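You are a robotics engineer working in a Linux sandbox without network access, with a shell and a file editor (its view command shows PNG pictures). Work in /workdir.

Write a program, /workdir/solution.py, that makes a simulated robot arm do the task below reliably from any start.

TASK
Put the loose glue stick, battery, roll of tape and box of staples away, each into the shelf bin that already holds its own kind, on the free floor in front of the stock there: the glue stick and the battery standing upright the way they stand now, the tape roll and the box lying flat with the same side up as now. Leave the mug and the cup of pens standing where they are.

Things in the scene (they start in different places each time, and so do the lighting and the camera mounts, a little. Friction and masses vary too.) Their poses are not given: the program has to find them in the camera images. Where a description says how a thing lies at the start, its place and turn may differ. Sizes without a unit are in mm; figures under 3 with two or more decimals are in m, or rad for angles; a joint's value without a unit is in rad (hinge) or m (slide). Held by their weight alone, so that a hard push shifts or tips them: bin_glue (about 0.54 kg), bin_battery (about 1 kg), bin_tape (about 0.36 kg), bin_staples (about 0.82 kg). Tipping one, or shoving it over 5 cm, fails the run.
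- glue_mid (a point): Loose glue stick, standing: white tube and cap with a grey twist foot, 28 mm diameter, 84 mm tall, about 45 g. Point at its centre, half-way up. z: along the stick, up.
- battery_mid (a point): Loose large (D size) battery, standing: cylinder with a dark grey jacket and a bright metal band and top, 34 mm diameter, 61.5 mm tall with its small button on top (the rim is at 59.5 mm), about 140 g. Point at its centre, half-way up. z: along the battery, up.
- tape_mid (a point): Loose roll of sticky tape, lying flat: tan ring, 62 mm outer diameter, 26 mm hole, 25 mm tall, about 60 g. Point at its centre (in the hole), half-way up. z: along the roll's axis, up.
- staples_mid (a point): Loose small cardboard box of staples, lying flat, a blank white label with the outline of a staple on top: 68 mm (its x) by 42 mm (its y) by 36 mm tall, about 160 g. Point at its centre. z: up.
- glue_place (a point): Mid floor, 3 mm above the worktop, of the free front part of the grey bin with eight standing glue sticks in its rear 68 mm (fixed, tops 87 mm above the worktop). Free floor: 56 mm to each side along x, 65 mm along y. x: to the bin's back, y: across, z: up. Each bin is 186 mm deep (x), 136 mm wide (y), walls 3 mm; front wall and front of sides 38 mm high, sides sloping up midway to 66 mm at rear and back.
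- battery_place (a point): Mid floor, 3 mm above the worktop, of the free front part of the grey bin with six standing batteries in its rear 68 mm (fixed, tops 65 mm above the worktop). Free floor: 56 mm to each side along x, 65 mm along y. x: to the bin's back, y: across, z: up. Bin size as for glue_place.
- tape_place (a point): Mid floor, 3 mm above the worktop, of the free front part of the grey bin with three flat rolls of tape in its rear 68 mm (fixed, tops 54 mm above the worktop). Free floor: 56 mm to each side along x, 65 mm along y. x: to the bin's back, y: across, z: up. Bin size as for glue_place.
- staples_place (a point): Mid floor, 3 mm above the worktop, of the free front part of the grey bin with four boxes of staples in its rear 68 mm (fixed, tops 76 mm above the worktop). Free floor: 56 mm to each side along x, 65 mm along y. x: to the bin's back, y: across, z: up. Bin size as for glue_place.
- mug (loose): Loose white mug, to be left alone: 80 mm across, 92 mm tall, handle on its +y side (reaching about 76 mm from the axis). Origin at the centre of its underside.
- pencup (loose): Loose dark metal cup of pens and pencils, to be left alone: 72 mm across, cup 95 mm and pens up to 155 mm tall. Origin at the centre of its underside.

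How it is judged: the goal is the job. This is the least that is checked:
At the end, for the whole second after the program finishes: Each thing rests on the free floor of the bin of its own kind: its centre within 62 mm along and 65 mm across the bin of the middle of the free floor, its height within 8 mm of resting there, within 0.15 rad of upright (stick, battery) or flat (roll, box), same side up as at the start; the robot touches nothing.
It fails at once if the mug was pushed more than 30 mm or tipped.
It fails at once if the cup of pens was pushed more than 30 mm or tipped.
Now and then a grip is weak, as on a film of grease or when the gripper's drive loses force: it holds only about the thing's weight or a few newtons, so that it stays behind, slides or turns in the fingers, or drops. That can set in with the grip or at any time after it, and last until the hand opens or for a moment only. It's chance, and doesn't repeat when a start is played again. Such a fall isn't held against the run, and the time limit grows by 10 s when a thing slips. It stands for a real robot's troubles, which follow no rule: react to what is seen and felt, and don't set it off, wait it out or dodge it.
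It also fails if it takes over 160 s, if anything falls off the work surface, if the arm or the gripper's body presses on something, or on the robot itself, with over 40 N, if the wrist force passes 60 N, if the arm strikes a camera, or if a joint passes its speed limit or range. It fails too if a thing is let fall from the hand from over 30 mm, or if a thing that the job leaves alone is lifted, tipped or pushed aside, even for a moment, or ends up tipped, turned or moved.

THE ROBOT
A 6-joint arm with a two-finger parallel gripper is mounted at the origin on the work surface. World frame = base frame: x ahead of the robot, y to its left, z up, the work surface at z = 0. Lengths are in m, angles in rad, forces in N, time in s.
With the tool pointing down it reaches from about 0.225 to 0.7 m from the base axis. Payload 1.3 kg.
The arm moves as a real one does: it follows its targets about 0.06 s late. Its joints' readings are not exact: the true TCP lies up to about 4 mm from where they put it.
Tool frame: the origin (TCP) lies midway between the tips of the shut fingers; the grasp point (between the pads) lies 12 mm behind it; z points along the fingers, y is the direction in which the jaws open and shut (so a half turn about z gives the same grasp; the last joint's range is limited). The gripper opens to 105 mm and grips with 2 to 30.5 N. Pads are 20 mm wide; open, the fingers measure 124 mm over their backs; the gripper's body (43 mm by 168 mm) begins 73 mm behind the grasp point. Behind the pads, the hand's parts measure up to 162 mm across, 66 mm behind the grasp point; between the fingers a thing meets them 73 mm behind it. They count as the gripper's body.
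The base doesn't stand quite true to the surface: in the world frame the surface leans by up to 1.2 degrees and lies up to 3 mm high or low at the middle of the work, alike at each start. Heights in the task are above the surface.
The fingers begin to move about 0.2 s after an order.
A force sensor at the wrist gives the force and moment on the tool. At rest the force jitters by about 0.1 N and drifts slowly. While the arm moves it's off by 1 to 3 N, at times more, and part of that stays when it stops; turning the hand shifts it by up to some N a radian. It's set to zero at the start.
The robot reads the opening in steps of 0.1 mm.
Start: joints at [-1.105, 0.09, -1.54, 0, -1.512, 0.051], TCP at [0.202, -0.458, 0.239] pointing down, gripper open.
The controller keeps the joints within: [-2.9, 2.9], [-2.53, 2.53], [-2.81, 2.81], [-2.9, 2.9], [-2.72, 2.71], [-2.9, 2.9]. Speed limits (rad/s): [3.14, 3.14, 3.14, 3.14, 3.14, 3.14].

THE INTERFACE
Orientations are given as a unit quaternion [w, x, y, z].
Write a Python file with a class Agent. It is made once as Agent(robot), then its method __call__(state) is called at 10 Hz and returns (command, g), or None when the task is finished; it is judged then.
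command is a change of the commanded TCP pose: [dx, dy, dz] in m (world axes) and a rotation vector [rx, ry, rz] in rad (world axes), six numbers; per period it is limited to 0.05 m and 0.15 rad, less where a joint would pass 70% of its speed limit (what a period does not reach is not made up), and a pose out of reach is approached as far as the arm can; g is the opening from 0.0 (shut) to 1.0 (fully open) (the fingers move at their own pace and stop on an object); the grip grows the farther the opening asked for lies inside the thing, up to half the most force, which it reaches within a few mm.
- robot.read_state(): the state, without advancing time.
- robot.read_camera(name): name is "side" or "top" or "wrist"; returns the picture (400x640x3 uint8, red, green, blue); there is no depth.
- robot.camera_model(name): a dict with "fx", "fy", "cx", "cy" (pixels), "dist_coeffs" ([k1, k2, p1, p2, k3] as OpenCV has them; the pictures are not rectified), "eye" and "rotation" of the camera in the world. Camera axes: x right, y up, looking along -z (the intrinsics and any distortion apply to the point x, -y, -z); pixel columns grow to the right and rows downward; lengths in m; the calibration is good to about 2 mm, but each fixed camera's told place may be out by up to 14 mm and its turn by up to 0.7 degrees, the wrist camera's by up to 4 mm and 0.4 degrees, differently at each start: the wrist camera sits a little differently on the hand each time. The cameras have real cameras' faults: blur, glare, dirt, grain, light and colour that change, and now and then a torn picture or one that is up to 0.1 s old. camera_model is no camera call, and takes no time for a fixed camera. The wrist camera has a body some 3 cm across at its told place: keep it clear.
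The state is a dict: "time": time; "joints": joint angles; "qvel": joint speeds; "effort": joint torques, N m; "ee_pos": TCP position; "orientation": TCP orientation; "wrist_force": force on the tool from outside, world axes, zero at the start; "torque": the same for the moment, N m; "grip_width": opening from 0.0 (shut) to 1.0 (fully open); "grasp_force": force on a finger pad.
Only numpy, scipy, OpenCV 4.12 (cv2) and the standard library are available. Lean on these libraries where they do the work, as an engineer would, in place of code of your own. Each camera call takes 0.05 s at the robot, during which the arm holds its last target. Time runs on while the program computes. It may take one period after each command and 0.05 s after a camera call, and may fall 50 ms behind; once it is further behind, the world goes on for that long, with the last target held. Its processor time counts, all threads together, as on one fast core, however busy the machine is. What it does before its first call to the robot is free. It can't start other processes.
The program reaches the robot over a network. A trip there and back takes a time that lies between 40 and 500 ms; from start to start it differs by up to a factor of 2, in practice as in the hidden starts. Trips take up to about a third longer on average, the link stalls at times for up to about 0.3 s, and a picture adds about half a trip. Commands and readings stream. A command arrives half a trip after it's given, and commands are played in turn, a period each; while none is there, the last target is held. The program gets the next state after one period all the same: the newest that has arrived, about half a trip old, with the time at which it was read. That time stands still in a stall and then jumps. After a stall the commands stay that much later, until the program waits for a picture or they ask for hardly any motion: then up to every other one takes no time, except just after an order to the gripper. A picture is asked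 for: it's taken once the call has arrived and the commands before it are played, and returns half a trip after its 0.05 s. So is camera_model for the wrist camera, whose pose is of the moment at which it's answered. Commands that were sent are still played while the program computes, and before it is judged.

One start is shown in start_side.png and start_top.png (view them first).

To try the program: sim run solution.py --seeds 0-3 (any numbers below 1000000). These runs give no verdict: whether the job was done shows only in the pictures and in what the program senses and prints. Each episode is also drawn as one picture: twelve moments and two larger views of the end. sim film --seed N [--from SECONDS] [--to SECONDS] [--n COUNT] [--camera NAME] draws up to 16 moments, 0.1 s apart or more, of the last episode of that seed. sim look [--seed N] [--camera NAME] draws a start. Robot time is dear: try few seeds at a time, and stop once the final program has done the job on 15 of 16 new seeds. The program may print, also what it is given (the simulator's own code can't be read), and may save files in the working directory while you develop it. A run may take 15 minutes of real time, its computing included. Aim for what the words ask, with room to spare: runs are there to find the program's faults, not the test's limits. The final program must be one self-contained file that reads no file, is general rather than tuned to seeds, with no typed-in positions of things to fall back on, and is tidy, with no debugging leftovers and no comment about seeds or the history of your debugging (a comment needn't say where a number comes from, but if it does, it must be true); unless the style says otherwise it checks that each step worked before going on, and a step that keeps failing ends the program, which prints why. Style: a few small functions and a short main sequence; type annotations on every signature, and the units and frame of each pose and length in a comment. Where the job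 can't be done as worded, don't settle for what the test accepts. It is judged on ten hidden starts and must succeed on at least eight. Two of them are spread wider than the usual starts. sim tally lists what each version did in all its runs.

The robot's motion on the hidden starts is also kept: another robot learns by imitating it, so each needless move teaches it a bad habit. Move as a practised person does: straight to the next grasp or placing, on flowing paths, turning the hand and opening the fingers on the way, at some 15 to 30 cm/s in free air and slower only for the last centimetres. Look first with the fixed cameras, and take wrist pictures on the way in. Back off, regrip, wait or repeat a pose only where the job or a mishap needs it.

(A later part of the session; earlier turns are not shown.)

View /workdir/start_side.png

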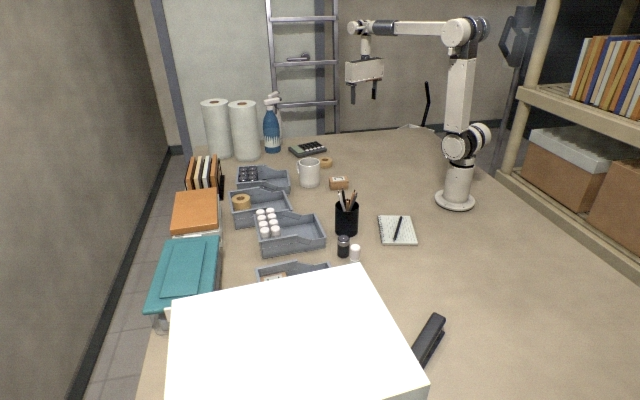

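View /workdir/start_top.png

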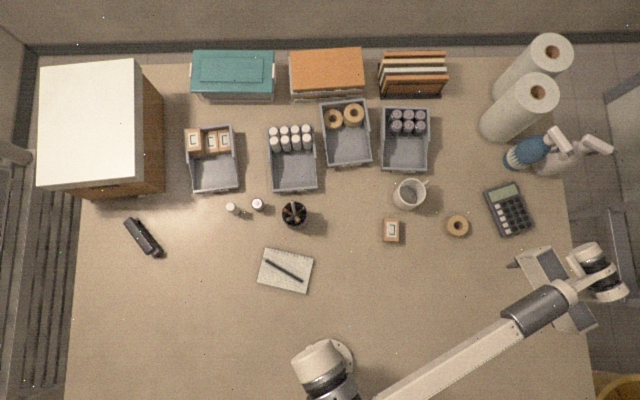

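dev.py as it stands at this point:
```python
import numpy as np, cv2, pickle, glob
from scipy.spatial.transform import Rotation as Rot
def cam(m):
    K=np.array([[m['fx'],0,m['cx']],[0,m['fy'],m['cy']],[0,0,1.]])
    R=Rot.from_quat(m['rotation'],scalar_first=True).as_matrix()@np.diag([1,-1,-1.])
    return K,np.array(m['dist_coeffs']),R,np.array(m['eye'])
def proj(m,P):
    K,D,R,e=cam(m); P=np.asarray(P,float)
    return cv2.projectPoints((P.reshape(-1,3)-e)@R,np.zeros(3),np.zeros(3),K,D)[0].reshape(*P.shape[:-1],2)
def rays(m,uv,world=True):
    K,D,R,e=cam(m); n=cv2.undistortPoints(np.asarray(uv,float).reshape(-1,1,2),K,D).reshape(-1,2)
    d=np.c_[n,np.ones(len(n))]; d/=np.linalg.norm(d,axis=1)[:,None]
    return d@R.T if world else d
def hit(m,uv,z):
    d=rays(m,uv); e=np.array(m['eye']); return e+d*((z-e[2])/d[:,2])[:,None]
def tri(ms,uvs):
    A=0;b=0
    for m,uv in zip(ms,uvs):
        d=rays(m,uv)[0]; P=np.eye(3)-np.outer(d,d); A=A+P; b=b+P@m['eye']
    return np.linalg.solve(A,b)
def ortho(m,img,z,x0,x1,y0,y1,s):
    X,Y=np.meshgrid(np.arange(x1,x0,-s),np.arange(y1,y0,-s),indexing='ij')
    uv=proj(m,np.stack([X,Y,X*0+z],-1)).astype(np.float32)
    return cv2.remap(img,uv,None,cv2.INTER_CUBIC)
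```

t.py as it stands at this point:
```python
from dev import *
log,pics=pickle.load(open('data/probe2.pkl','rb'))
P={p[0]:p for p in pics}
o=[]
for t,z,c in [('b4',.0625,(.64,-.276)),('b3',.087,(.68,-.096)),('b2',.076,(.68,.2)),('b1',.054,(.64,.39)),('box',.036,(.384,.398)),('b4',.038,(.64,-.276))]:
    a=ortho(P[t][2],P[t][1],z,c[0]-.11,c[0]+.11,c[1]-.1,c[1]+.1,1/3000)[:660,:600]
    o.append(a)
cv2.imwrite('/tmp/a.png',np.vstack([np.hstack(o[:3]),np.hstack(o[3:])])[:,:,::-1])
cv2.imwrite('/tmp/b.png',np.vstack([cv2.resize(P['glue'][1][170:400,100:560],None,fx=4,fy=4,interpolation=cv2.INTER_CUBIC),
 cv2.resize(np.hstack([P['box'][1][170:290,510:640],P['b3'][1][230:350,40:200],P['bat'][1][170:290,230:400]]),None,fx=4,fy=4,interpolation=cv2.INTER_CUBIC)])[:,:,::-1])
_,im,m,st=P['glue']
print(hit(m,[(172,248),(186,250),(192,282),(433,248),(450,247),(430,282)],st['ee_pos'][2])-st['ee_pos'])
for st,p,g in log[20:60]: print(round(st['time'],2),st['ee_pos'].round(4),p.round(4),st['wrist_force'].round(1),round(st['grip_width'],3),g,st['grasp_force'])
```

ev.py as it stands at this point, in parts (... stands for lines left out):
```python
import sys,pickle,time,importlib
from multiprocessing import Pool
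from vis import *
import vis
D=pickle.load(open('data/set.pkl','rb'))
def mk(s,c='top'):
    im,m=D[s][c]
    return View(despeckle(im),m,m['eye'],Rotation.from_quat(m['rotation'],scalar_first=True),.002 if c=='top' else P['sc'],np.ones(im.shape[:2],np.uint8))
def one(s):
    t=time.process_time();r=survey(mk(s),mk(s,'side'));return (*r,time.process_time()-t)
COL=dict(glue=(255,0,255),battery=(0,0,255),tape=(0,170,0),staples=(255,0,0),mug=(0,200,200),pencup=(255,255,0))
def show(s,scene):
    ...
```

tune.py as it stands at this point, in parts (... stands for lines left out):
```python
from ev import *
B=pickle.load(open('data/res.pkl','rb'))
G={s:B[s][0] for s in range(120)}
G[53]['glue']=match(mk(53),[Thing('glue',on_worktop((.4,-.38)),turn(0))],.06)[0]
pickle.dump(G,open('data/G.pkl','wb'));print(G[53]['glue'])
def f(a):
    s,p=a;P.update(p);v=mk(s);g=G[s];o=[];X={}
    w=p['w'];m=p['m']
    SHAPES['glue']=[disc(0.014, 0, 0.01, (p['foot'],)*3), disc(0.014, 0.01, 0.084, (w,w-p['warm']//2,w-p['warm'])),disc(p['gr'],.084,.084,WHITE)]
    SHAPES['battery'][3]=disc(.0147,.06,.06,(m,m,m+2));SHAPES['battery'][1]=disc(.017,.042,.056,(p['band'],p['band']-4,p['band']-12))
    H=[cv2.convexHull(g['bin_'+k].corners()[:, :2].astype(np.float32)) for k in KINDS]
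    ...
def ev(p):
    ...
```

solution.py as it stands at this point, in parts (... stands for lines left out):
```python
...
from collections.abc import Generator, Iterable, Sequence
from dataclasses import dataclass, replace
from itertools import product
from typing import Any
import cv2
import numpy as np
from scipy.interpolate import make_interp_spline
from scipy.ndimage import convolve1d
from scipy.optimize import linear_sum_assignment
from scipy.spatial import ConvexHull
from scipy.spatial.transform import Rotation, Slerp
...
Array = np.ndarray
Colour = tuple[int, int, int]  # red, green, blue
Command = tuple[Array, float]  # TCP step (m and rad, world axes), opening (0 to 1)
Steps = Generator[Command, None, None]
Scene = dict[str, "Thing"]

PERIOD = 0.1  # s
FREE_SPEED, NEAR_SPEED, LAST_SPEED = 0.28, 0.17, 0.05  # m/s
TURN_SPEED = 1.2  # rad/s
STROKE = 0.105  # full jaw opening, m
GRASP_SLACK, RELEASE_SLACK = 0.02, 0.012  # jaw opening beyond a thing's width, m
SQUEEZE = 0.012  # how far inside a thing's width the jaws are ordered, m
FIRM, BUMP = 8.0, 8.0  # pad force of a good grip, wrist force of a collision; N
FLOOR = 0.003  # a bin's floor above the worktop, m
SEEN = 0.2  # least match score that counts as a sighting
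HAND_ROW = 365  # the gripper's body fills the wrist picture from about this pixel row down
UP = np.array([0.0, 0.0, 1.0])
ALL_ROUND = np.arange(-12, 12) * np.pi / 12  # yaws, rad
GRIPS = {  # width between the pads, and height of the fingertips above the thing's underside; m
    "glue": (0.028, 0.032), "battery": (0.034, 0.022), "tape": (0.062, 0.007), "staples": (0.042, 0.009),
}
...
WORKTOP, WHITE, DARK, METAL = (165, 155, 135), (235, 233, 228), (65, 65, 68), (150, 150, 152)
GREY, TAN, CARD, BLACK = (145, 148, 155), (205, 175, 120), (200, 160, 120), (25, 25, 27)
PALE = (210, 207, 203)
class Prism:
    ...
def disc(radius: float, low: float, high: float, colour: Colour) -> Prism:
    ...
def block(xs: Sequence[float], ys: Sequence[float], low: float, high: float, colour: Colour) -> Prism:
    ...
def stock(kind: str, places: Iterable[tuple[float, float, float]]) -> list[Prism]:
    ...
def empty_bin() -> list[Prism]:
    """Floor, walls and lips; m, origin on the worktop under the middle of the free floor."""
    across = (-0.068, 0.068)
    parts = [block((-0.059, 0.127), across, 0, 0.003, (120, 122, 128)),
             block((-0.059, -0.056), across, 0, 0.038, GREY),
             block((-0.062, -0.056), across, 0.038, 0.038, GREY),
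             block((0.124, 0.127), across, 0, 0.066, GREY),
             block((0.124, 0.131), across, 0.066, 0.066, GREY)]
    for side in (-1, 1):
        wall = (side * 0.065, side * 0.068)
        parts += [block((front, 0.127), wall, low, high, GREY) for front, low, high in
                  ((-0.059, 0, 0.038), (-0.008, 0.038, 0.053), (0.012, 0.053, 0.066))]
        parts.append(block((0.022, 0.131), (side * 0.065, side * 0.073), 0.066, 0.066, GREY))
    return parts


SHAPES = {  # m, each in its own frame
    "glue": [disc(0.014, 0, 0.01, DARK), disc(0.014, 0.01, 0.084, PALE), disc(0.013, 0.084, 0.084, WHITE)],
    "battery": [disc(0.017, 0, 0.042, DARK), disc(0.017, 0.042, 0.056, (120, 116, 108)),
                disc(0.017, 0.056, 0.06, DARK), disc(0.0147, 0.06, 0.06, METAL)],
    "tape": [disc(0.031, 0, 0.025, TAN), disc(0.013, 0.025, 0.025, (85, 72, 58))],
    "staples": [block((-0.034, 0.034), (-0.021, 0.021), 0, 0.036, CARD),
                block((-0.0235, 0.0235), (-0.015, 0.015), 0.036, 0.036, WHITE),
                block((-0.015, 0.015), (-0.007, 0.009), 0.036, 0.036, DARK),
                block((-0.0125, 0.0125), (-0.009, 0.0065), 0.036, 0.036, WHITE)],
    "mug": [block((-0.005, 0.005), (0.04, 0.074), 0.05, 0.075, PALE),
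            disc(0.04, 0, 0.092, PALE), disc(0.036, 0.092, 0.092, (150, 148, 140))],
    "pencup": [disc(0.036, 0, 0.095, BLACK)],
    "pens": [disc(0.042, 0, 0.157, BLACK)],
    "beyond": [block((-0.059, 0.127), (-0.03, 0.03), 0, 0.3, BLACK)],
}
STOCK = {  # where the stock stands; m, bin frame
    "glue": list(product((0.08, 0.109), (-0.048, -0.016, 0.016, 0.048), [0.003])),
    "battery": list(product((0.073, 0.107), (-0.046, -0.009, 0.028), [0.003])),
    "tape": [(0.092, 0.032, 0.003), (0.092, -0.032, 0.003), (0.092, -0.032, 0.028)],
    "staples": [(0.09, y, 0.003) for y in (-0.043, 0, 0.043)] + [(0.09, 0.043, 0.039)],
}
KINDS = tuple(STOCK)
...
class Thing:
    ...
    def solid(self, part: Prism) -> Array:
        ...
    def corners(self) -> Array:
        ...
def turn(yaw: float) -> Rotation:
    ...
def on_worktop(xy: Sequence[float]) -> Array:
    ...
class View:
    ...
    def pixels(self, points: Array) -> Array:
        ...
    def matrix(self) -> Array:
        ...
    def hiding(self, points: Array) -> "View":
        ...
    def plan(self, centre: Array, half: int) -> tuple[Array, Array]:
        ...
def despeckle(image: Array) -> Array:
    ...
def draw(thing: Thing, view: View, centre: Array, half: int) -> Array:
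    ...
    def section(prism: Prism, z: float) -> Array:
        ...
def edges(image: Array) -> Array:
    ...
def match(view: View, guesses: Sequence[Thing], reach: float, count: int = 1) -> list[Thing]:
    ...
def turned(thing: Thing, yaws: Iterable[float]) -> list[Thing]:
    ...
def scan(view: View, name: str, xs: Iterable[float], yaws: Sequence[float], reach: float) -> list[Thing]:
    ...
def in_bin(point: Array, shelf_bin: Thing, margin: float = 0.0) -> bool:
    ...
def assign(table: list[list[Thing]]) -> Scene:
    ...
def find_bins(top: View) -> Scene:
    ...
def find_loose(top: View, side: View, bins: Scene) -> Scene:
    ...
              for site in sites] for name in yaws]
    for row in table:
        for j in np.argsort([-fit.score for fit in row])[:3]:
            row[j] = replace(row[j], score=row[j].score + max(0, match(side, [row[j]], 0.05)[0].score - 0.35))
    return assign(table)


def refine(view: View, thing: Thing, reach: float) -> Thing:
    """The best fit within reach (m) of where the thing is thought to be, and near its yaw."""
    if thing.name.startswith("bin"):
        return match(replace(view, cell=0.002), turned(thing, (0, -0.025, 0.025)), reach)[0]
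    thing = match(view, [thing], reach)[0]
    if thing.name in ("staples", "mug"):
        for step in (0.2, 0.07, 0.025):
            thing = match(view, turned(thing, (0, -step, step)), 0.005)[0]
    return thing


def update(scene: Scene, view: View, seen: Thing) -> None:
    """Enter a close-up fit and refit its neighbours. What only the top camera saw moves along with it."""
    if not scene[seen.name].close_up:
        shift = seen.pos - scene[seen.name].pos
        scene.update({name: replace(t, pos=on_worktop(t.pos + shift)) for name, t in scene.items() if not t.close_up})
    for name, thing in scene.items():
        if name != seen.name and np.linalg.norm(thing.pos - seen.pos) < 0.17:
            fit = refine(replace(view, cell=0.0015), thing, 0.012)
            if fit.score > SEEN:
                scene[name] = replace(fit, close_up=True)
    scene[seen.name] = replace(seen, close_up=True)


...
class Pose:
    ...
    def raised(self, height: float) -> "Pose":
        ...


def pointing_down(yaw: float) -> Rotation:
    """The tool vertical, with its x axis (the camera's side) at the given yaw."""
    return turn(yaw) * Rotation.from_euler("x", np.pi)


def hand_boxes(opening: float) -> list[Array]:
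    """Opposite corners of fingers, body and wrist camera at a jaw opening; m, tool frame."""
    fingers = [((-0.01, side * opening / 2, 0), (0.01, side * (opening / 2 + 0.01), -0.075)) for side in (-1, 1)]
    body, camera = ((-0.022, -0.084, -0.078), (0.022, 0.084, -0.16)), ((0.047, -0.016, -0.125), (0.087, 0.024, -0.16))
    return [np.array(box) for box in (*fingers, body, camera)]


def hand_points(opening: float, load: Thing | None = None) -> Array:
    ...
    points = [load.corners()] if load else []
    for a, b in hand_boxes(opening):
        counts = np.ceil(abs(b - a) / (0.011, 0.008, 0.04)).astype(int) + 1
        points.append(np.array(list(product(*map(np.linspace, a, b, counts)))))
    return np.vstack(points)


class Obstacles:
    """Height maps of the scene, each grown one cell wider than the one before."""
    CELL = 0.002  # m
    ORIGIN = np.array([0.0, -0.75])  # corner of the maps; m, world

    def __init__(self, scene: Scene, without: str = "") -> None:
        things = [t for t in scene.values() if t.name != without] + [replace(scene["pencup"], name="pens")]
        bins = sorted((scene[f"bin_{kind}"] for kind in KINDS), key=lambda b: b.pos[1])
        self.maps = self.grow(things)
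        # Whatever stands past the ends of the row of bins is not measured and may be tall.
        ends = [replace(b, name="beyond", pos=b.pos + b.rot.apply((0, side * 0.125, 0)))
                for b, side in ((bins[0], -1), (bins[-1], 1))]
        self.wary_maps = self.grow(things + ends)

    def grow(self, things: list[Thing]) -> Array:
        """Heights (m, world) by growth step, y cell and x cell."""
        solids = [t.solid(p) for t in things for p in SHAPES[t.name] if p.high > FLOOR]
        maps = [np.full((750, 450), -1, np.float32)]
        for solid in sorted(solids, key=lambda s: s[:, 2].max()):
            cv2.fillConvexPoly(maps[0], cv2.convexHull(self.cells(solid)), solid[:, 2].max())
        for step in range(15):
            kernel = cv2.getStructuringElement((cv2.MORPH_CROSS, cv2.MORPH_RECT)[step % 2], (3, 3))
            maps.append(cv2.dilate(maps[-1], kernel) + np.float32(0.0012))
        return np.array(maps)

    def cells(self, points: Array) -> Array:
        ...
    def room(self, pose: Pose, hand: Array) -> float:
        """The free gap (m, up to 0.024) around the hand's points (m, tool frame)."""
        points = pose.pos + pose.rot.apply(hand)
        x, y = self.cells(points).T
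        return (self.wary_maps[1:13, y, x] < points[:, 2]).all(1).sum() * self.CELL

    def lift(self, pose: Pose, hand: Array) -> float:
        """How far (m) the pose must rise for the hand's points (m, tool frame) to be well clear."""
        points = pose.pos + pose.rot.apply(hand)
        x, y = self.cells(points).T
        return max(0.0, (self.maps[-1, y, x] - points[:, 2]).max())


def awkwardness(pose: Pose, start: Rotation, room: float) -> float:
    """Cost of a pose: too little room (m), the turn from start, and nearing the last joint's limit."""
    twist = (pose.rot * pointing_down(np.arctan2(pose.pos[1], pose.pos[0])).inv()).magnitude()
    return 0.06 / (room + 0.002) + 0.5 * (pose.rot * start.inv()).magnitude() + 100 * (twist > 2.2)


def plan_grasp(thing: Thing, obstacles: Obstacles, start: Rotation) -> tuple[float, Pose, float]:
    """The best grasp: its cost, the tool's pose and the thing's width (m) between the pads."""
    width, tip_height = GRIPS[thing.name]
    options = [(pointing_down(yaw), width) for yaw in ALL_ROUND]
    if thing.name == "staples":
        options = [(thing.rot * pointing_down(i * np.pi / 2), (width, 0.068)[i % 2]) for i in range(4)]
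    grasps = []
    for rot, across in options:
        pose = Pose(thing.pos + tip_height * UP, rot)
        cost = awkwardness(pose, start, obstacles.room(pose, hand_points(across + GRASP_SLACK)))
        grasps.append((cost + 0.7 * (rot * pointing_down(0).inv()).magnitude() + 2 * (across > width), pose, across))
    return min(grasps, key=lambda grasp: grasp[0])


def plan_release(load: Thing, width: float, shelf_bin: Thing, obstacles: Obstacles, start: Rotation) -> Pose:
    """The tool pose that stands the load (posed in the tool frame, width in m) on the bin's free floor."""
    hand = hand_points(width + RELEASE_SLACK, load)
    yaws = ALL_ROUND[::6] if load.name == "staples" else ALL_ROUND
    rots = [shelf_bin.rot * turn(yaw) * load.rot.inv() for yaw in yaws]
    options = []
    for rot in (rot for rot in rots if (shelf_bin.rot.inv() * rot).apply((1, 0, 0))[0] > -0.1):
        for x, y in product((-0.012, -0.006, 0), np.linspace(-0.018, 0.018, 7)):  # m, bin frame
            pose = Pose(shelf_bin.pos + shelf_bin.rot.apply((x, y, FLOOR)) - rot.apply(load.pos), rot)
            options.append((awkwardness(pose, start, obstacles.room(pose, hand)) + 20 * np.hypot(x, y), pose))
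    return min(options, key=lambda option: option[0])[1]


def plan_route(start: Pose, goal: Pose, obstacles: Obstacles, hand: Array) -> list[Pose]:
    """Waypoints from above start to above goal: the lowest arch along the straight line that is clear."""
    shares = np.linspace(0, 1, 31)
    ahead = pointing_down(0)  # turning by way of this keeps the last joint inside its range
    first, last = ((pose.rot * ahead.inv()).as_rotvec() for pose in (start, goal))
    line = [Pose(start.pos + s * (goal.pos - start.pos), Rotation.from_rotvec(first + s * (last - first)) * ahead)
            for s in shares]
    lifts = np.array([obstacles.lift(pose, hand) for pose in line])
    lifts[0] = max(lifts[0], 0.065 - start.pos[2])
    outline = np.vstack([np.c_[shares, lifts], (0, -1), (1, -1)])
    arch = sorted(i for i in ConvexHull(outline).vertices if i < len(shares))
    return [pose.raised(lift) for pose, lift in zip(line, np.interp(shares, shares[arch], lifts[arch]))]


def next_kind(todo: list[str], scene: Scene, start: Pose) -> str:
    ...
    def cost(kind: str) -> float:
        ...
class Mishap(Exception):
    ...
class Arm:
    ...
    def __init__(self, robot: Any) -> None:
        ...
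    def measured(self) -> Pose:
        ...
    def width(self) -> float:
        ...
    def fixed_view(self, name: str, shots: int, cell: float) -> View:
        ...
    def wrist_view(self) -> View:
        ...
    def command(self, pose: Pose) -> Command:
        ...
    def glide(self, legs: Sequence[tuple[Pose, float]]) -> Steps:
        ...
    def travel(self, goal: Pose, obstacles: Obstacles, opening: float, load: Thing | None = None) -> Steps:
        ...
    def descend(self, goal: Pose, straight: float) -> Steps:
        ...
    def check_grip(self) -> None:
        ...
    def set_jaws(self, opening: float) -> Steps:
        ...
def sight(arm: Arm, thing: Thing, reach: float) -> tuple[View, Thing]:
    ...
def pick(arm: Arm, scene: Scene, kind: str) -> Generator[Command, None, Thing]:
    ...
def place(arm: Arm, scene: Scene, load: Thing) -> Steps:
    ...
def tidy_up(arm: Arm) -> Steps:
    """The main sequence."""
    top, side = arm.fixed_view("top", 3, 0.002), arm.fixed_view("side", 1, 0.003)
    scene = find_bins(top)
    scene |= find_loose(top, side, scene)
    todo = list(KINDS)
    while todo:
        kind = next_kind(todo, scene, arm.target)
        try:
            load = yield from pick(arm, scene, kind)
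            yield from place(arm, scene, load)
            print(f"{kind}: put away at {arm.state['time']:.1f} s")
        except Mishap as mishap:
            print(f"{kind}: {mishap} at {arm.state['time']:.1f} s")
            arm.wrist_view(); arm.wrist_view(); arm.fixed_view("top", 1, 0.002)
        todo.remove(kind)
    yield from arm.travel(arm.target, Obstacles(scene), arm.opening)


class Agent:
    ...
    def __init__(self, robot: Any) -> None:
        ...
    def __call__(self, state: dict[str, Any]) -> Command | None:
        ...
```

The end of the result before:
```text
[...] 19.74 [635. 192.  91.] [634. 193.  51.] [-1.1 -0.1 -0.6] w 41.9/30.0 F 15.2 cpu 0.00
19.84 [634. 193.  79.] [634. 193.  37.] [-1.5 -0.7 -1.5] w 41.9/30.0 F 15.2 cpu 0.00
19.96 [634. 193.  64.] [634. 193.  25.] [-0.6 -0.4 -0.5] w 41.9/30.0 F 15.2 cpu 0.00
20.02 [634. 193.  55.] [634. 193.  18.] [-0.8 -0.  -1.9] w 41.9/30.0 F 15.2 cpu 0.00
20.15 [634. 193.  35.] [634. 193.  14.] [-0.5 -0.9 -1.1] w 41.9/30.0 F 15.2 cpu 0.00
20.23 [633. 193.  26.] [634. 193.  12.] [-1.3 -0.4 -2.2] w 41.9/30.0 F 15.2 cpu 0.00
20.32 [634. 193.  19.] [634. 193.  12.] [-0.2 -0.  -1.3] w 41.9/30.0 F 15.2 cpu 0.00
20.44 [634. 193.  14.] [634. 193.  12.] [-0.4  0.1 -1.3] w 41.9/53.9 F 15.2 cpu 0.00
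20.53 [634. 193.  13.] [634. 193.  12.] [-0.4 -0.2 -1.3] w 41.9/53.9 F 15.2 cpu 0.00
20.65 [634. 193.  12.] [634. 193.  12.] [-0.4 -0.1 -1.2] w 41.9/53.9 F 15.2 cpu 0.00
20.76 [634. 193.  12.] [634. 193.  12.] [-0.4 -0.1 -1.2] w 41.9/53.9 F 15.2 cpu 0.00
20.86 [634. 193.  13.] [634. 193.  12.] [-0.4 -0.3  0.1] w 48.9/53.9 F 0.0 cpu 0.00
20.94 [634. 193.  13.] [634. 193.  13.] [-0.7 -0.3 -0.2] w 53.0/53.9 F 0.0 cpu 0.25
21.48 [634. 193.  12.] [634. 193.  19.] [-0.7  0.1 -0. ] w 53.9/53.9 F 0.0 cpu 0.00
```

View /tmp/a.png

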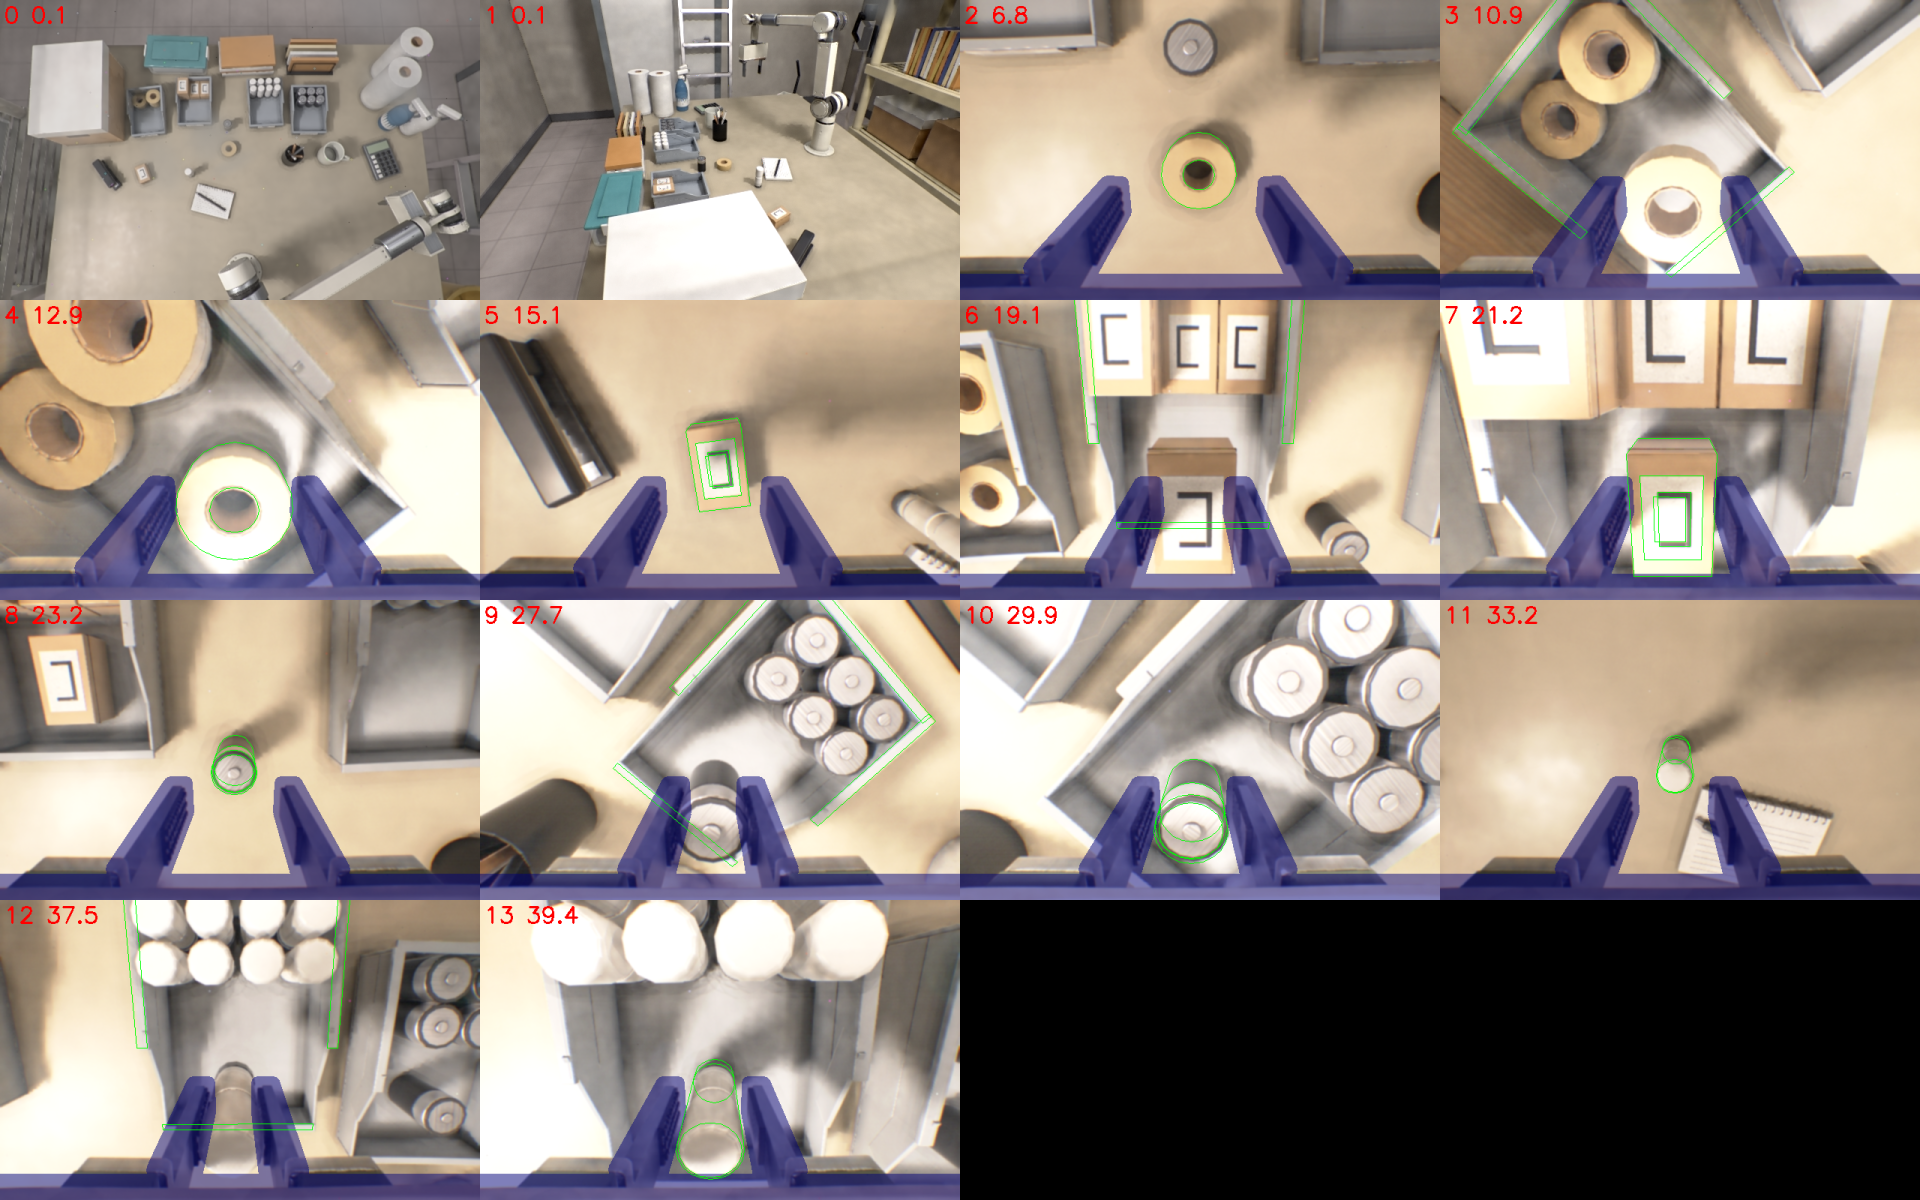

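```bash
cd /workdir; python3 - <<'E'
s=open('solution.py').read()
def rep(a,b):
    global s
    assert a in s,a; s=s.replace(a,b)
rep("thing = match(view, [thing], reach)[0]","thing = match(view, turned(thing, (0, np.pi) if thing.name == \"staples\" else [0]), reach)[0]")
rep("= 0.02, 0.012  # jaw","= 0.02, 0.015  # jaw")
open('solution.py','w').write(s)
E
cat > plan_ev.py <<'E'
import pickle,sys,os
from multiprocessing import Pool
import solution as S
from solution import *
from scipy.spatial import cKDTree
D=pickle.load(open('data/set.pkl','rb'));G=pickle.load(open('data/G.pkl','rb'))
def mk(s,c):
    im,m=D[s][c]
    return View(despeckle(im),m,m['eye'],Rotation.from_quat(m['rotation'],scalar_first=True),.002 if c=='top' else .003,np.ones(im.shape[:2],np.uint8))
def poly(P,h):
    P=np.array(P);e=np.vstack([np.linspace(a,b,60) for a,b in zip(P,np.roll(P,1,0))]);return np.vstack([np.c_[e,np.full(len(e),z)] for z in np.arange(h,0,-.004)])
CL={'stapler':poly([(.43,.6),(.445,.57),(.345,.492),(.325,.515)],.055),'calc':poly([(.49,-.495),(.515,-.595),(.38,-.635),(.35,-.535)],.02),'note':poly([(.345,.18),(.31,.035),(.205,.06),(.24,.21)],.009),'cab':poly([(.525,.492),(.82,.5),(.82,.7),(.51,.7)],.24)}
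CL={k:cKDTree(v) for k,v in CL.items()}
class Fake(Arm):
    def __init__(s): s.target=Pose(np.array([.2015,-.4576,.238]),pointing_down(-1.155));s.opening=STROKE;s.w=STROKE;s.state=dict(time=0,wrist_force=np.zeros(3),grasp_force=15.);s.load=None
    def width(s): return s.w if s.load else s.opening
    def check_grip(s,*a): pass
    def set_jaws(s,o):
        s.load=o<s.opening;s.w=o+SQUEEZE;s.opening=o;yield s.command(s.target)
def one(sd):
    top=mk(sd,'top');sc=find_bins(top);sc|=find_loose(top,mk(sd,'side'),sc)
    err=[k for k in sc if np.linalg.norm(sc[k].pos-G[sd][k].pos)>.012]
    a=Fake();S.sight=lambda arm,t,*r:(None,t);S.update=lambda *a:None;S.held_pose=lambda a,v,l:l
    todo=list(KINDS);out=[];n=0;tr=[]
    while todo:
        k=next_kind(todo,sc,a.target);todo.remove(k);ob=Obstacles(sc,k);ob.wary_maps=ob.maps;load=None
        for ph in('pick','place'):
            g=pick(a,sc,k) if ph=='pick' else place(a,sc,load);rooms=[];cl=(1,'')
            try:
                while 1:
                    c=next(g);n+=1;tr.append(np.r_[a.target.pos,c[0]]);h=hand_points(a.width(),load);rooms.append(ob.room(a.target,h))
                    W=a.target.pos+a.target.rot.apply(h);cl=min([cl]+[(t.query(W,distance_upper_bound=.03)[0].min(),q) for q,t in CL.items()])
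            except StopIteration as e: load=e.value
            out.append((sd,k,ph,round(rooms[-1]*1e3),round(min(rooms[5:-8])*1e3),round(cl[0]*1e3),cl[1],round((a.target.rot*pointing_down(0).inv()).as_rotvec()[2],2)))
    return err,out,n,np.array(tr)
if __name__=='__main__':
    R=Pool(4).map(one,range(120));O=[o for r in R for o in r[1]]
    print('percep',[(i,r[0]) for i,r in enumerate(R) if r[0]],'steps',np.mean([r[2] for r in R]))
    for nm,j in(('end',3),('transit',4),('clutter',5)):
        print(nm,np.percentile([o[j] for o in O],[1,5,25,50]))
        for o in sorted(O,key=lambda o:o[j])[:12]:print('  ',*o)
    T=np.vstack([r[3] for r in R]);print('max step',np.linalg.norm(T[:,3:6],axis=1).max(),np.linalg.norm(T[:,6:],axis=1).max(),'r',np.hypot(T[:,0],T[:,1]).max(),'z',T[:,2].max())
    print('yaw',[np.percentile([abs(o[7]) for o in O if o[2]==p],[50,75,90,100]) for p in('pick','place')])
E
export OPENBLAS_NUM_THREADS=1; time python3 plan_ev.py
```

```text
percep [] steps 266.48333333333335
end [10. 14. 18. 24.]
   112 staples pick 0 22 1000  0.26
   5 staples pick 2 22 1000  1.31
   6 battery pick 8 8 1000  -0.26
   3 staples place 10 18 1000  0.08
   9 staples place 10 18 1000  0.03
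   10 staples place 10 18 1000  -0.05
   44 staples place 10 18 1000  -0.08
   51 staples place 10 18 29 note 0.13
   68 staples place 10 18 1000  0.03
   78 staples place 10 18 17 cab -0.05
   98 tape pick 10 10 1000  1.57
   105 staples place 10 18 1000  -0.08
transit [10. 12. 20. 22.]
   56 tape place 14 4 1000  0.0
   70 tape pick 24 4 1000  -1.05
   84 tape place 14 6 1000  0.79
   6 battery pick 8 8 1000  -0.26
   61 tape pick 24 8 1000  0.26
   65 tape pick 24 8 1000  -0.52
   76 tape pick 24 8 1000  -0.79
   103 tape pick 24 8 1000  -0.79
   14 battery pick 24 10 1000  0.0
   19 staples pick 24 10 1000  0.79
   25 staples place 16 10 1000  0.08
   34 staples pick 24 10 1000  1.83
clutter [   1. 1000. 1000. 1000.]
   38 glue place 22 24 0 cab -1.0
   48 glue pick 18 24 0 cab 0.0
   48 glue place 24 22 0 cab 0.11
   22 staples pick 24 14 1 cab 2.88
   22 staples place 14 16 1 cab 1.68
   38 glue pick 24 24 1 cab -0.79
   44 battery pick 24 14 1 cab 2.62
   44 battery place 24 22 1 cab 0.63
   79 tape pick 24 22 1 cab 0.0
   79 tape place 14 20 1 cab -0.92
   110 glue pick 24 20 1 cab 0.0
   110 glue place 24 18 1 cab -0.05
max step 0.027996154627081517 0.11993238842561268 r 0.7310984885772914 z 0.2377786453574137
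yaw [array([0.26 , 0.855, 1.336, 2.88 ]), array([0.585, 0.79 , 1.442, 1.7  ])]

real	2m21.788s
user	8m27.169s
sys	0m17.319s
```

```bash
cd /workdir; cat > t.py <<'E'
from dev import *
from scipy.optimize import least_squares
d=pickle.load(open('data/p01_861.pkl','rb'));m=d['top_m']
print(hit(m,np.array([(330,374),(163,387),(333,190)])/2,0))
for z in(.2,.22,.24):print(z,hit(m,np.array([(270,347),(76,358),(274,108),(88,122),(286,352)])/2,z)[:,:2].round(3).tolist())
print(tri([m,d['side_m']],[(135,173.5),(725/2,(1308-800)/2)]), 'stapler',tri([m,d['side_m']],[(297/2,492/2),(880/2,(1416-800)/2)]))
log,_=pickle.load(open('data/probe2.pkl','rb'))
q=np.array([l[0]['joints'] for l in log]);p=np.array([l[0]['ee_pos'] for l in log])
r=p[:,0]*np.cos(q[:,0])+p[:,1]*np.sin(q[:,0])
def f(x):
    a,b,d1,d2,r0,z0=x;t=q[:,1]+d1;u=q[:,1]-q[:,2]+d2
    return np.r_[r0+a*np.sin(t)+b*np.sin(u)-r,z0+a*np.cos(t)+b*np.cos(u)-p[:,2]]
o=least_squares(f,[.4,.45,0,0,0,0]);print(o.x,abs(o.fun).max(),(-p[:,0]*np.sin(q[:,0])+p[:,1]*np.cos(q[:,0])).mean())
print('wrist',tri([m,d['side_m']],[(1187/2,560/2),(730/2,25)]))
E
python3 t.py
```

```text
[[0.52645902 0.49252687 0.        ]
 [0.50878434 0.7529324  0.        ]
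 [0.83412778 0.50756251 0.        ]]
0.2 [[0.518, 0.495], [0.507, 0.748], [0.861, 0.517], [0.843, 0.772], [0.511, 0.473]]
0.22 [[0.513, 0.485], [0.502, 0.733], [0.849, 0.507], [0.831, 0.757], [0.506, 0.464]]
0.24 [[0.508, 0.476], [0.497, 0.718], [0.836, 0.497], [0.819, 0.742], [0.501, 0.455]]
[0.50965157 0.48757814 0.21821369] stapler [0.33455147 0.50869247 0.06225657]
[ 3.27733010e-01  4.70832572e-01  8.99431659e-04  2.83487556e-03
  3.21290976e-04 -5.86445968e-02] 0.003488524687371708 -0.025255219501264668
wrist [ 0.23107351 -0.43829945  0.51704846]
```

```bash
cd /workdir; cat > ed.py <<'E'
s=open('solution.py').read()
def rep(a,b):
    global s
    assert s.count(a)==1,(s.count(a),a); s=s.replace(a,b)
def between(a,b,new):
    global s
    i=s.index(a); j=s.index(b,i) if b else len(s); s=s[:i]+new+s[j:]
def save(): open('solution.py','w').write(s)
E
python3 - <<'E'
from ed import *
rep('''    "beyond": [block((-0.059, 0.127), (-0.03, 0.03), 0, 0.3, BLACK)],
''','''    "carton": [block((-0.168, 0.168), (-0.128, 0.128), 0, 0.17, CARD),
               block((-0.17, 0.17), (-0.13, 0.13), 0.17, 0.21, WHITE)],
    "stapler": [block((-0.066, 0.066), (-0.017, 0.017), 0, 0.05, DARK)],
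''')
rep('''def refine(''','''def find_clutter(top: View) -> Scene:
    """The tall carton and the stapler, if they stand at either side of the workspace."""
    searches = (("carton", 0.66, 0.006, np.linspace(-0.15, 0.15, 7)), ("stapler", 0.38, 0.004, ALL_ROUND[:12]))
    found = {}
    for name, x, cell, yaws in searches:  # x (world) and cell in m
        fits = [match(replace(top, cell=cell), turned(Thing(name, on_worktop((x, y)), turn(0)), yaws), 0.14)[0]
                for y in (-0.6, 0.6)]
        found[name] = max(fits, key=lambda fit: fit.score)
    return {name: fit for name, fit in found.items() if fit.score > SEEN}


def refine(''')
rep("if name != seen.name and np","if name not in (seen.name, \"stapler\") and np")
between("        bins = sorted((scene","        solids = ","")
rep("        return np.array(maps)\n","        self.maps = np.array(maps)  # heights (m, world) by growth step, y cell and x cell\n")
rep("self.wary_maps","self.maps")
between("def hand_boxes","class Obstacles",'''def lean(angle: float) -> Rotation:
    """A turn about the jaw axis, tool frame; a positive one lowers the camera's side of the hand."""
    return Rotation.from_euler("y", -angle)


def neutral(pos: Array) -> Rotation:
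    """The tool's rotation at pos (m, world) with the last joint in the middle of its range."""
    return pointing_down(np.arctan2(pos[1], pos[0]) + 0.05)


def hand_boxes(opening: float) -> list[Array]:
    """Opposite corners of fingers, body, camera and wrist at a jaw opening; m, tool frame."""
    fingers = [((-0.01, side * opening / 2, 0), (0.01, side * (opening / 2 + 0.01), -0.075)) for side in (-1, 1)]
    return [np.array(box) for box in (*fingers,
                                      ((-0.022, -0.084, -0.078), (0.022, 0.084, -0.16)),
                                      ((0.047, -0.016, -0.125), (0.087, 0.024, -0.16)),
                                      ((-0.04, -0.05, -0.24), (0.04, 0.05, -0.3)))]


def hand_points(opening: float, load: Thing | None = None) -> Array:
    """Points that fill the hand and the load it holds; all in m, tool frame."""
    points = [load.corners()] if load else []
    for a, b in hand_boxes(opening):
        counts = np.ceil(abs(b - a) / (0.011, 0.008, 0.06)).astype(int) + 1
        points.append(np.stack(np.meshgrid(*map(np.linspace, a, b, counts)), -1).reshape(-1, 3))
    return np.vstack(points)


''')
between("def awkwardness","def plan_release",'''def awkwardness(pose: Pose, start: Rotation, room: float) -> float:
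    """Cost of a pose: too little room (m), the turn from start, and passing the arm's limits."""
    twist = abs((pose.rot * neutral(pose.pos).inv()).as_rotvec()[2])
    stretch = np.linalg.norm(pose.pos + pose.rot.apply(WRIST) - SHOULDER)
    barred = twist > 2.72 or stretch > MAX_STRETCH
    return 0.06 / (room + 0.002) + 0.5 * (pose.rot * start.inv()).magnitude() + 100 * barred


def plan_grasp(thing: Thing, obstacles: Obstacles, start: Rotation) -> tuple[float, Pose, float]:
    """The best grasp: its cost, the tool's pose and the thing's width (m) between the pads."""
    width, height = GRIPS[thing.name]
    options = [(pointing_down(yaw), width) for yaw in ALL_ROUND]
    if thing.name == "staples":
        options = [(thing.rot * pointing_down(i * np.pi / 2), (width, 0.068)[i % 2]) for i in range(4)]
    hands = {across: hand_points(across + GRASP_SLACK) for across in {across for _, across in options}}
    grasps = []
    for (rot, across), angle in product(options, (0, -0.25, 0.25, -0.5, 0.5)):
        pose = Pose(thing.pos + (height + 0.005 * abs(angle)) * UP + (rot * lean(angle)).apply((0, 0, 0.012)), rot * lean(angle))
        cost = awkwardness(pose, start, obstacles.room(pose, hands[across])) + 8 * abs(angle)
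        grasps.append((cost + 0.7 * (rot * pointing_down(0).inv()).magnitude() + 2 * (across > width), pose, across))
    return min(grasps, key=lambda grasp: grasp[0])


''')
between("    ahead = pointing_down(0)","    lifts = ",'''    first, last = ((neutral(pose.pos).inv() * pose.rot).as_rotvec() for pose in (start, goal))
    line = [Pose(pos, neutral(pos) * Rotation.from_rotvec(twist))  # keeps the last joint inside its range
            for pos, twist in zip(np.linspace(start.pos, goal.pos, len(shares)), np.linspace(first, last, len(shares)))]
''')
between("GRIPS = {","\n\n# ---",'''GRIPS = {  # width between the pads, and height of the grasp point above the thing's underside; m
    "glue": (0.028, 0.044), "battery": (0.034, 0.034), "tape": (0.062, 0.019), "staples": (0.042, 0.021),
}
SHOULDER = np.array([0.0, 0.0, 0.22])  # m, world
WRIST = np.array([0.0, 0.0, -0.28])  # m, tool frame
MAX_STRETCH = 0.785  # from shoulder to wrist, m''')
save()
E
sed -i 's/;ob.wary_maps=ob.maps//; s/^    a=Fake();/    cl=find_clutter(top);sc|=cl;err+=[(k,cl.get(k) and (cl[k].pos.round(3).tolist(),round(cl[k].score,2))) for k,p in (("carton",(.68,.63)),("stapler",(.383,.54))) if k not in cl or np.linalg.norm(cl[k].pos[:2]-p)>.02 or cl[k].score<.3]\n&/' plan_ev.py
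export OPENBLAS_NUM_THREADS=1; time python3 plan_ev.py
```

```text
percep [(25, [('carton', ([0.672, 0.606, -0.003], 0.59))]), (56, [('carton', ([0.666, 0.612, -0.003], 0.64))]), (102, [('carton', ([0.678, 0.606, -0.003], 0.61))])] steps 266.1666666666667
end [12. 14. 20. 24.]
   3 staples place 10 18 1000  0.08
   16 staples place 10 18 1000  0.05
   22 staples place 10 18 27 cab 0.11
   44 staples place 10 18 1000  -0.08
   51 staples place 10 18 29 note 0.13
   68 staples place 10 18 1000  0.03
   105 staples place 10 18 1000  -0.08
   113 staples place 10 18 1000  0.05
   25 staples pick 12 12 1000  0.52
   32 staples pick 12 22 1000  0.52
   39 battery pick 12 16 1000  0.0
   57 staples place 12 18 1000  0.03
transit [10. 14. 20. 22.]
   56 tape place 14 4 1000  0.0
   84 tape place 16 6 1000  0.52
   76 tape pick 24 8 1000  -0.79
   103 tape pick 24 8 1000  -0.79
   14 battery pick 24 10 1000  0.0
   25 staples place 18 10 1000  0.08
   37 battery pick 24 10 1000  -0.26
   61 battery pick 22 10 1000  0.0
   74 tape pick 24 10 1000  0.0
   74 battery pick 14 10 1000  0.52
   78 staples pick 20 10 1000  -0.26
   81 battery pick 24 10 1000  0.26
clutter [  21. 1000. 1000. 1000.]
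   32 glue place 24 16 2 cab -0.23
   50 glue pick 24 20 14 cab -0.26
   66 tape pick 24 24 16 cab -1.31
   66 tape place 16 20 17 cab -0.44
   119 tape pick 24 20 17 cab 0.0
   64 glue place 22 24 18 cab -1.49
   51 staples pick 24 24 19 note -1.57
   0 staples pick 24 16 20 cab 0.26
   118 glue pick 18 16 20 cab 0.26
   88 battery pick 24 20 21 cab 0.0
   119 staples place 20 20 21 cab -0.05
   9 glue place 24 24 22 cab -0.05
max step 0.027998478028378335 0.11993238842561257 r 0.733235296477195 z 0.2568600870370865
yaw [array([0.26, 0.79, 1.31, 2.88]), array([0.11, 0.52, 0.71, 1.68])]

real	2m20.587s
user	8m32.278s
sys	0m10.152s
```

```bash
cd /workdir; export OPENBLAS_NUM_THREADS=1; sed 's/^            out.append/            (k,ph)==KP and print(rooms,np.array(tr)[-len(rooms):,:3].round(3).tolist(),sc["carton"].pos,sc["carton"].rot.as_rotvec())\n&/' plan_ev.py > pe2.py; python3 -c "
import pe2,numpy as np
np.set_printoptions(legacy='1.25')
pe2.KP=('glue','place');pe2.one(32);pe2.KP=('tape','place');pe2.one(56)"
sed -i 's/scene |= find_loose(top, side, scene)/& | find_clutter(top)/' solution.py; cat solution.py logtail.py > devrun.py; sim run devrun.py --seeds 5,11,22,38,48,112
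```

```text
[0.024, 0.024, 0.024, 0.024, 0.024, 0.024, 0.024, 0.024, 0.024, 0.024, 0.024, 0.024, 0.016, 0.024, 0.024, 0.024, 0.024, 0.024, 0.024, 0.024, 0.024, 0.024, 0.024, 0.024, 0.024, 0.024, 0.024, 0.024, 0.024] [[0.418, 0.466, 0.033], [0.418, 0.466, 0.038], [0.418, 0.466, 0.05], [0.418, 0.466, 0.065], [0.419, 0.465, 0.082], [0.423, 0.463, 0.101], [0.432, 0.457, 0.12], [0.447, 0.448, 0.136], [0.466, 0.436, 0.144], [0.489, 0.422, 0.147], [0.512, 0.408, 0.147], [0.535, 0.394, 0.146], [0.553, 0.382, 0.139], [0.566, 0.374, 0.127], [0.572, 0.37, 0.114], [0.574, 0.369, 0.106], [0.574, 0.369, 0.103], [0.574, 0.369, 0.103], [0.574, 0.369, 0.102], [0.574, 0.369, 0.098], [0.574, 0.369, 0.089], [0.574, 0.369, 0.075], [0.574, 0.369, 0.06], [0.574, 0.369, 0.048], [0.574, 0.369, 0.04], [0.574, 0.369, 0.035], [0.574, 0.369, 0.034], [0.574, 0.369, 0.033], [0.574, 0.369, 0.033]] [ 0.678    0.63    -0.00314] [0.  0.  0.1]
[0.002, 0.002, 0.002, 0.002, 0.002, 0.004, 0.01, 0.024, 0.024, 0.024, 0.024, 0.024, 0.024, 0.024, 0.024, 0.024, 0.024, 0.024, 0.024, 0.024, 0.024, 0.024, 0.024, 0.024, 0.024, 0.022, 0.024, 0.024, 0.024, 0.024, 0.022, 0.022, 0.022, 0.022, 0.022, 0.022, 0.022, 0.022, 0.022, 0.022, 0.014] [[0.37, 0.278, 0.009], [0.37, 0.278, 0.015], [0.37, 0.278, 0.026], [0.37, 0.278, 0.041], [0.37, 0.278, 0.058], [0.371, 0.277, 0.075], [0.374, 0.271, 0.087], [0.382, 0.258, 0.095], [0.394, 0.238, 0.098], [0.407, 0.215, 0.098], [0.421, 0.19, 0.098], [0.436, 0.166, 0.098], [0.45, 0.142, 0.097], [0.464, 0.118, 0.097], [0.478, 0.094, 0.097], [0.492, 0.07, 0.096], [0.506, 0.046, 0.096], [0.52, 0.022, 0.096], [0.535, -0.002, 0.095], [0.549, -0.027, 0.095], [0.563, -0.051, 0.094], [0.577, -0.075, 0.094], [0.591, -0.099, 0.094], [0.605, -0.123, 0.093], [0.618, -0.145, 0.091], [0.627, -0.16, 0.088], [0.632, -0.168, 0.087], [0.633, -0.17, 0.086], [0.633, -0.17, 0.086], [0.633, -0.17, 0.085], [0.633, -0.17, 0.081], [0.633, -0.17, 0.073], [0.633, -0.17, 0.061], [0.633, -0.17, 0.048], [0.633, -0.17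, 0.034], [0.633, -0.17, 0.024], [0.633, -0.17, 0.017], [0.633, -0.17, 0.014], [0.633, -0.17, 0.012], [0.633, -0.17, 0.012], [0.633, -0.17, 0.012]] [ 0.666    0.612   -0.00314] [0.  0.  0.1]
seed 5: ran (41.31 s, 4.73 s of it while the program computed)
  peaks (forces smoothed over 0.04 s; joint_speed as a share of its limit): {'wrist_N': 2.63, 'joint_speed': 0.46}
  printed:
      6.9 tape score 0.73 shift [ 8. -8.  0.] turn 0.00 view 2
      10.7 bin_tape score 0.44 shift [4. 4. 0.] turn 0.03 view 3
      12.7 tape score 0.61 shift [0. 1. 0.] turn 0.00 view 4
    tape: put away at 12.7 s
      14.7 glue score 0.55 shift [1. 1. 0.] turn 0.00 view 5
      18.9 bin_glue score 0.44 shift [2. 6. 0.] turn 0.02 view 6
    glue: the wrist camera does not see glue where it should be at 21.3 s
      23.8 battery score 0.59 shift [-3.  2.  0.] turn 0.00 view 13
      27.4 bin_battery score 0.38 shift [ 0. -2.  0.] turn 0.02 view 14
      29.4 battery score 0.40 shift [-2.  1.  0.] turn 0.00 view 15
    battery: put away at 29.4 s
      32.3 staples score 0.69 shift [-7. -1.  0.] turn 0.05 view 16
      36.4 bin_staples score 0.45 shift [2. 0. 0.] turn 0.02 view 17
      38.7 staples score 0.57 shift [0. 0. 0.] turn 0.00 view 18
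    staples: put away at 38.7 s
    log 28145
seed 11: ran (42.68 s, 4.62 s of it while the program computed)
  peaks (forces smoothed over 0.04 s; joint_speed as a share of its limit): {'wrist_N': 2.35, 'joint_speed': 0.51}
  printed:
      6.1 battery score 0.56 shift [12. -2.  0.] turn 0.00 view 2
      10.2 bin_battery score 0.47 shift [-2. -2.  0.] turn 0.00 view 3
      12.1 battery score 0.42 shift [-1.  1.  0.] turn 0.00 view 4
    battery: put away at 12.1 s
      14.4 glue score 0.52 shift [ 0. -2.  0.] turn 0.00 view 5
      19.9 bin_glue score 0.50 shift [6. 2. 0.] turn 0.00 view 6
      21.9 glue score 0.40 shift [0. 0. 0.] turn 0.00 view 7
    glue: put away at 21.9 s
      23.9 tape score 0.71 shift [1. 2. 0.] turn 0.00 view 8
      29.1 bin_tape score 0.46 shift [-4. -4.  0.] turn 0.03 view 9
      31.1 tape score 0.60 shift [-1.  0.  0.] turn 0.00 view 10
    tape: put away at 31.1 s
      33.9 staples score 0.76 shift [2. 0. 0.] turn 0.02 view 11
      38.0 bin_staples score 0.53 shift [2. 0. 0.] turn 0.00 view 12
      40.1 staples score 0.68 shift [0. 0. 0.] turn 0.00 view 13
    staples: put away at 40.1 s
    log 95945
seed 22: ran (42.17 s, 4.62 s of it while the program computed)
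  peaks (forces smoothed over 0.04 s; joint_speed as a share of its limit): {'wrist_N': 2.29, 'joint_speed': 0.51}
  printed:
      6.3 battery score 0.63 shift [6. 3. 0.] turn 0.00 view 2
      10.3 bin_battery score 0.40 shift [-2.  2.  0.] turn 0.00 view 3
      12.2 battery score 0.39 shift [0. 0. 0.] turn 0.00 view 4
    battery: put away at 12.2 s
      14.1 tape score 0.69 shift [ 3. -1.  0.] turn 0.00 view 5
      17.7 bin_tape score 0.43 shift [-4.  2.  0.] turn 0.00 view 6
      19.8 tape score 0.64 shift [0. 0. 0.] turn 0.00 view 7
    tape: put away at 19.8 s
      21.9 glue score 0.63 shift [ 2. -2.  0.] turn 0.00 view 8
      27.0 bin_glue score 0.48 shift [ 0. -2.  0.] turn 0.02 view 9
      28.9 glue score 0.32 shift [-1.  2.  0.] turn 0.00 view 10
    glue: put away at 28.9 s
      33.0 staples score 0.73 shift [-2. -1.  0.] turn 0.13 view 11
      37.7 bin_staples score 0.46 shift [0. 0. 0.] turn 0.00 view 12
      39.6 staples score 0.63 shift [1. 1. 0.] turn 0.03 view 13
    staples: put away at 39.6 s
    log 76478
seed 38: ran (48.25 s, 4.83 s of it while the program computed)
  peaks (forces smoothed over 0.04 s; joint_speed as a share of its limit): {'wrist_N': 2.0, 'joint_speed': 0.37}
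  printed:
      6.6 tape score 0.53 shift [ -8. -12.   0.] turn 0.00 view 2
      11.8 bin_tape score 0.42 shift [0. 4. 0.] turn 0.02 view 3
      13.8 tape score 0.54 shift [-1.  1.  0.] turn 0.00 view 4
    tape: put away at 13.8 s
      16.4 staples score 0.78 shift [ 1. -4.  0.] turn 3.05 view 5
      22.0 bin_staples score 0.50 shift [-4.  0.  0.] turn 0.02 view 6
      24.0 staples score 0.66 shift [0. 1. 0.] turn 0.00 view 7
    staples: put away at 24.0 s
      25.7 battery score 0.55 shift [-11.  -8.   0.] turn 0.00 view 8
      29.7 bin_battery score 0.43 shift [0. 2. 0.] turn 0.00 view 9
      31.7 battery score 0.49 shift [-1.  1.  0.] turn 0.00 view 10
    battery: put away at 31.7 s
      36.1 glue score 0.47 shift [2. 3. 0.] turn 0.00 view 11
      43.7 bin_glue score 0.45 shift [0. 0. 0.] turn 0.02 view 12
      45.8 glue score 0.30 shift [ 2. -1.  0.] turn 0.00 view 13
    glue: put away at 45.8 s
    log 48338
seed 48: ran (42.09 s, 5.13 s of it while the program computed)
  peaks (forces smoothed over 0.04 s; joint_speed as a share of its limit): {'wrist_N': 2.53, 'joint_speed': 0.45}
  printed:
      6.5 battery score 0.60 shift [-2. 11.  0.] turn 0.00 view 2
      10.0 bin_battery score 0.44 shift [ 0. -2.  0.] turn 0.00 view 3
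      11.9 battery score 0.40 shift [-1.  4.  0.] turn 0.00 view 4
    battery: put away at 11.9 s
      14.4 tape score 0.71 shift [ 0. -5.  0.] turn 0.00 view 5
      18.8 bin_tape score 0.43 shift [4. 6. 0.] turn 0.02 view 6
      20.7 tape score 0.56 shift [2. 3. 0.] turn 0.00 view 7
    tape: put away at 20.7 s
      23.7 staples score 0.75 shift [-5. -3.  0.] turn 0.13 view 8
      27.9 bin_staples score 0.46 shift [ 6. 10.  0.] turn 0.03 view 9
      29.9 staples score 0.63 shift [-1.  4.  0.] turn 0.00 view 10
    staples: put away at 29.9 s
      32.4 glue score 0.53 shift [-2. -6.  0.] turn 0.00 view 11
      37.2 bin_glue score 0.45 shift [0. 4. 0.] turn 0.03 view 12
    glue: the wrist camera does not see glue where it should be at 39.3 s
    log 79599
seed 112: ran (45.98 s, 4.39 s of it while the program computed)
  peaks (forces smoothed over 0.04 s; joint_speed as a share of its limit): {'wrist_N': 2.41, 'joint_speed': 0.35}
  printed:
      6.2 tape score 0.66 shift [  0. -17.   0.] turn 0.00 view 2
      11.0 bin_tape score 0.51 shift [-2. -4.  0.] turn 0.00 view 3
      13.0 tape score 0.60 shift [-2. -1.  0.] turn 0.00 view 4
    tape: put away at 13.0 s
      15.7 glue score 0.57 shift [3. 3. 0.] turn 0.00 view 5
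      20.3 bin_glue score 0.52 shift [-4.  0.  0.] turn 0.00 view 6
      22.1 glue score 0.42 shift [2. 0. 0.] turn 0.00 view 7
    glue: put away at 22.1 s
      24.4 battery score 0.68 shift [-1.  2.  0.] turn 0.00 view 8
      27.7 bin_battery score 0.44 shift [-2.  0.  0.] turn 0.00 view 9
      29.7 battery score 0.41 shift [-1. -1.  0.] turn 0.00 view 10
    battery: put away at 29.7 s
      33.7 staples score 0.79 shift [ 2. -1.  0.] turn 3.07 view 11
      41.4 bin_staples score 0.44 shift [-2.  2.  0.] turn 0.03 view 12
      43.3 staples score 0.65 shift [-1.  1.  0.] turn 0.00 view 13
    staples: put away at 43.3 s
    log 74398
seed 5 drawn, picture: /workdir/pics/film_11_5.png
seed 11 drawn, picture: /workdir/pics/film_11_11.png
seed 22 drawn, picture: /workdir/pics/film_11_22.png
seed 38 drawn, picture: /workdir/pics/film_11_38.png
seed 48 drawn, picture: /workdir/pics/film_11_48.png
seed 112 drawn, picture: /workdir/pics/film_11_112.png
6 run
```

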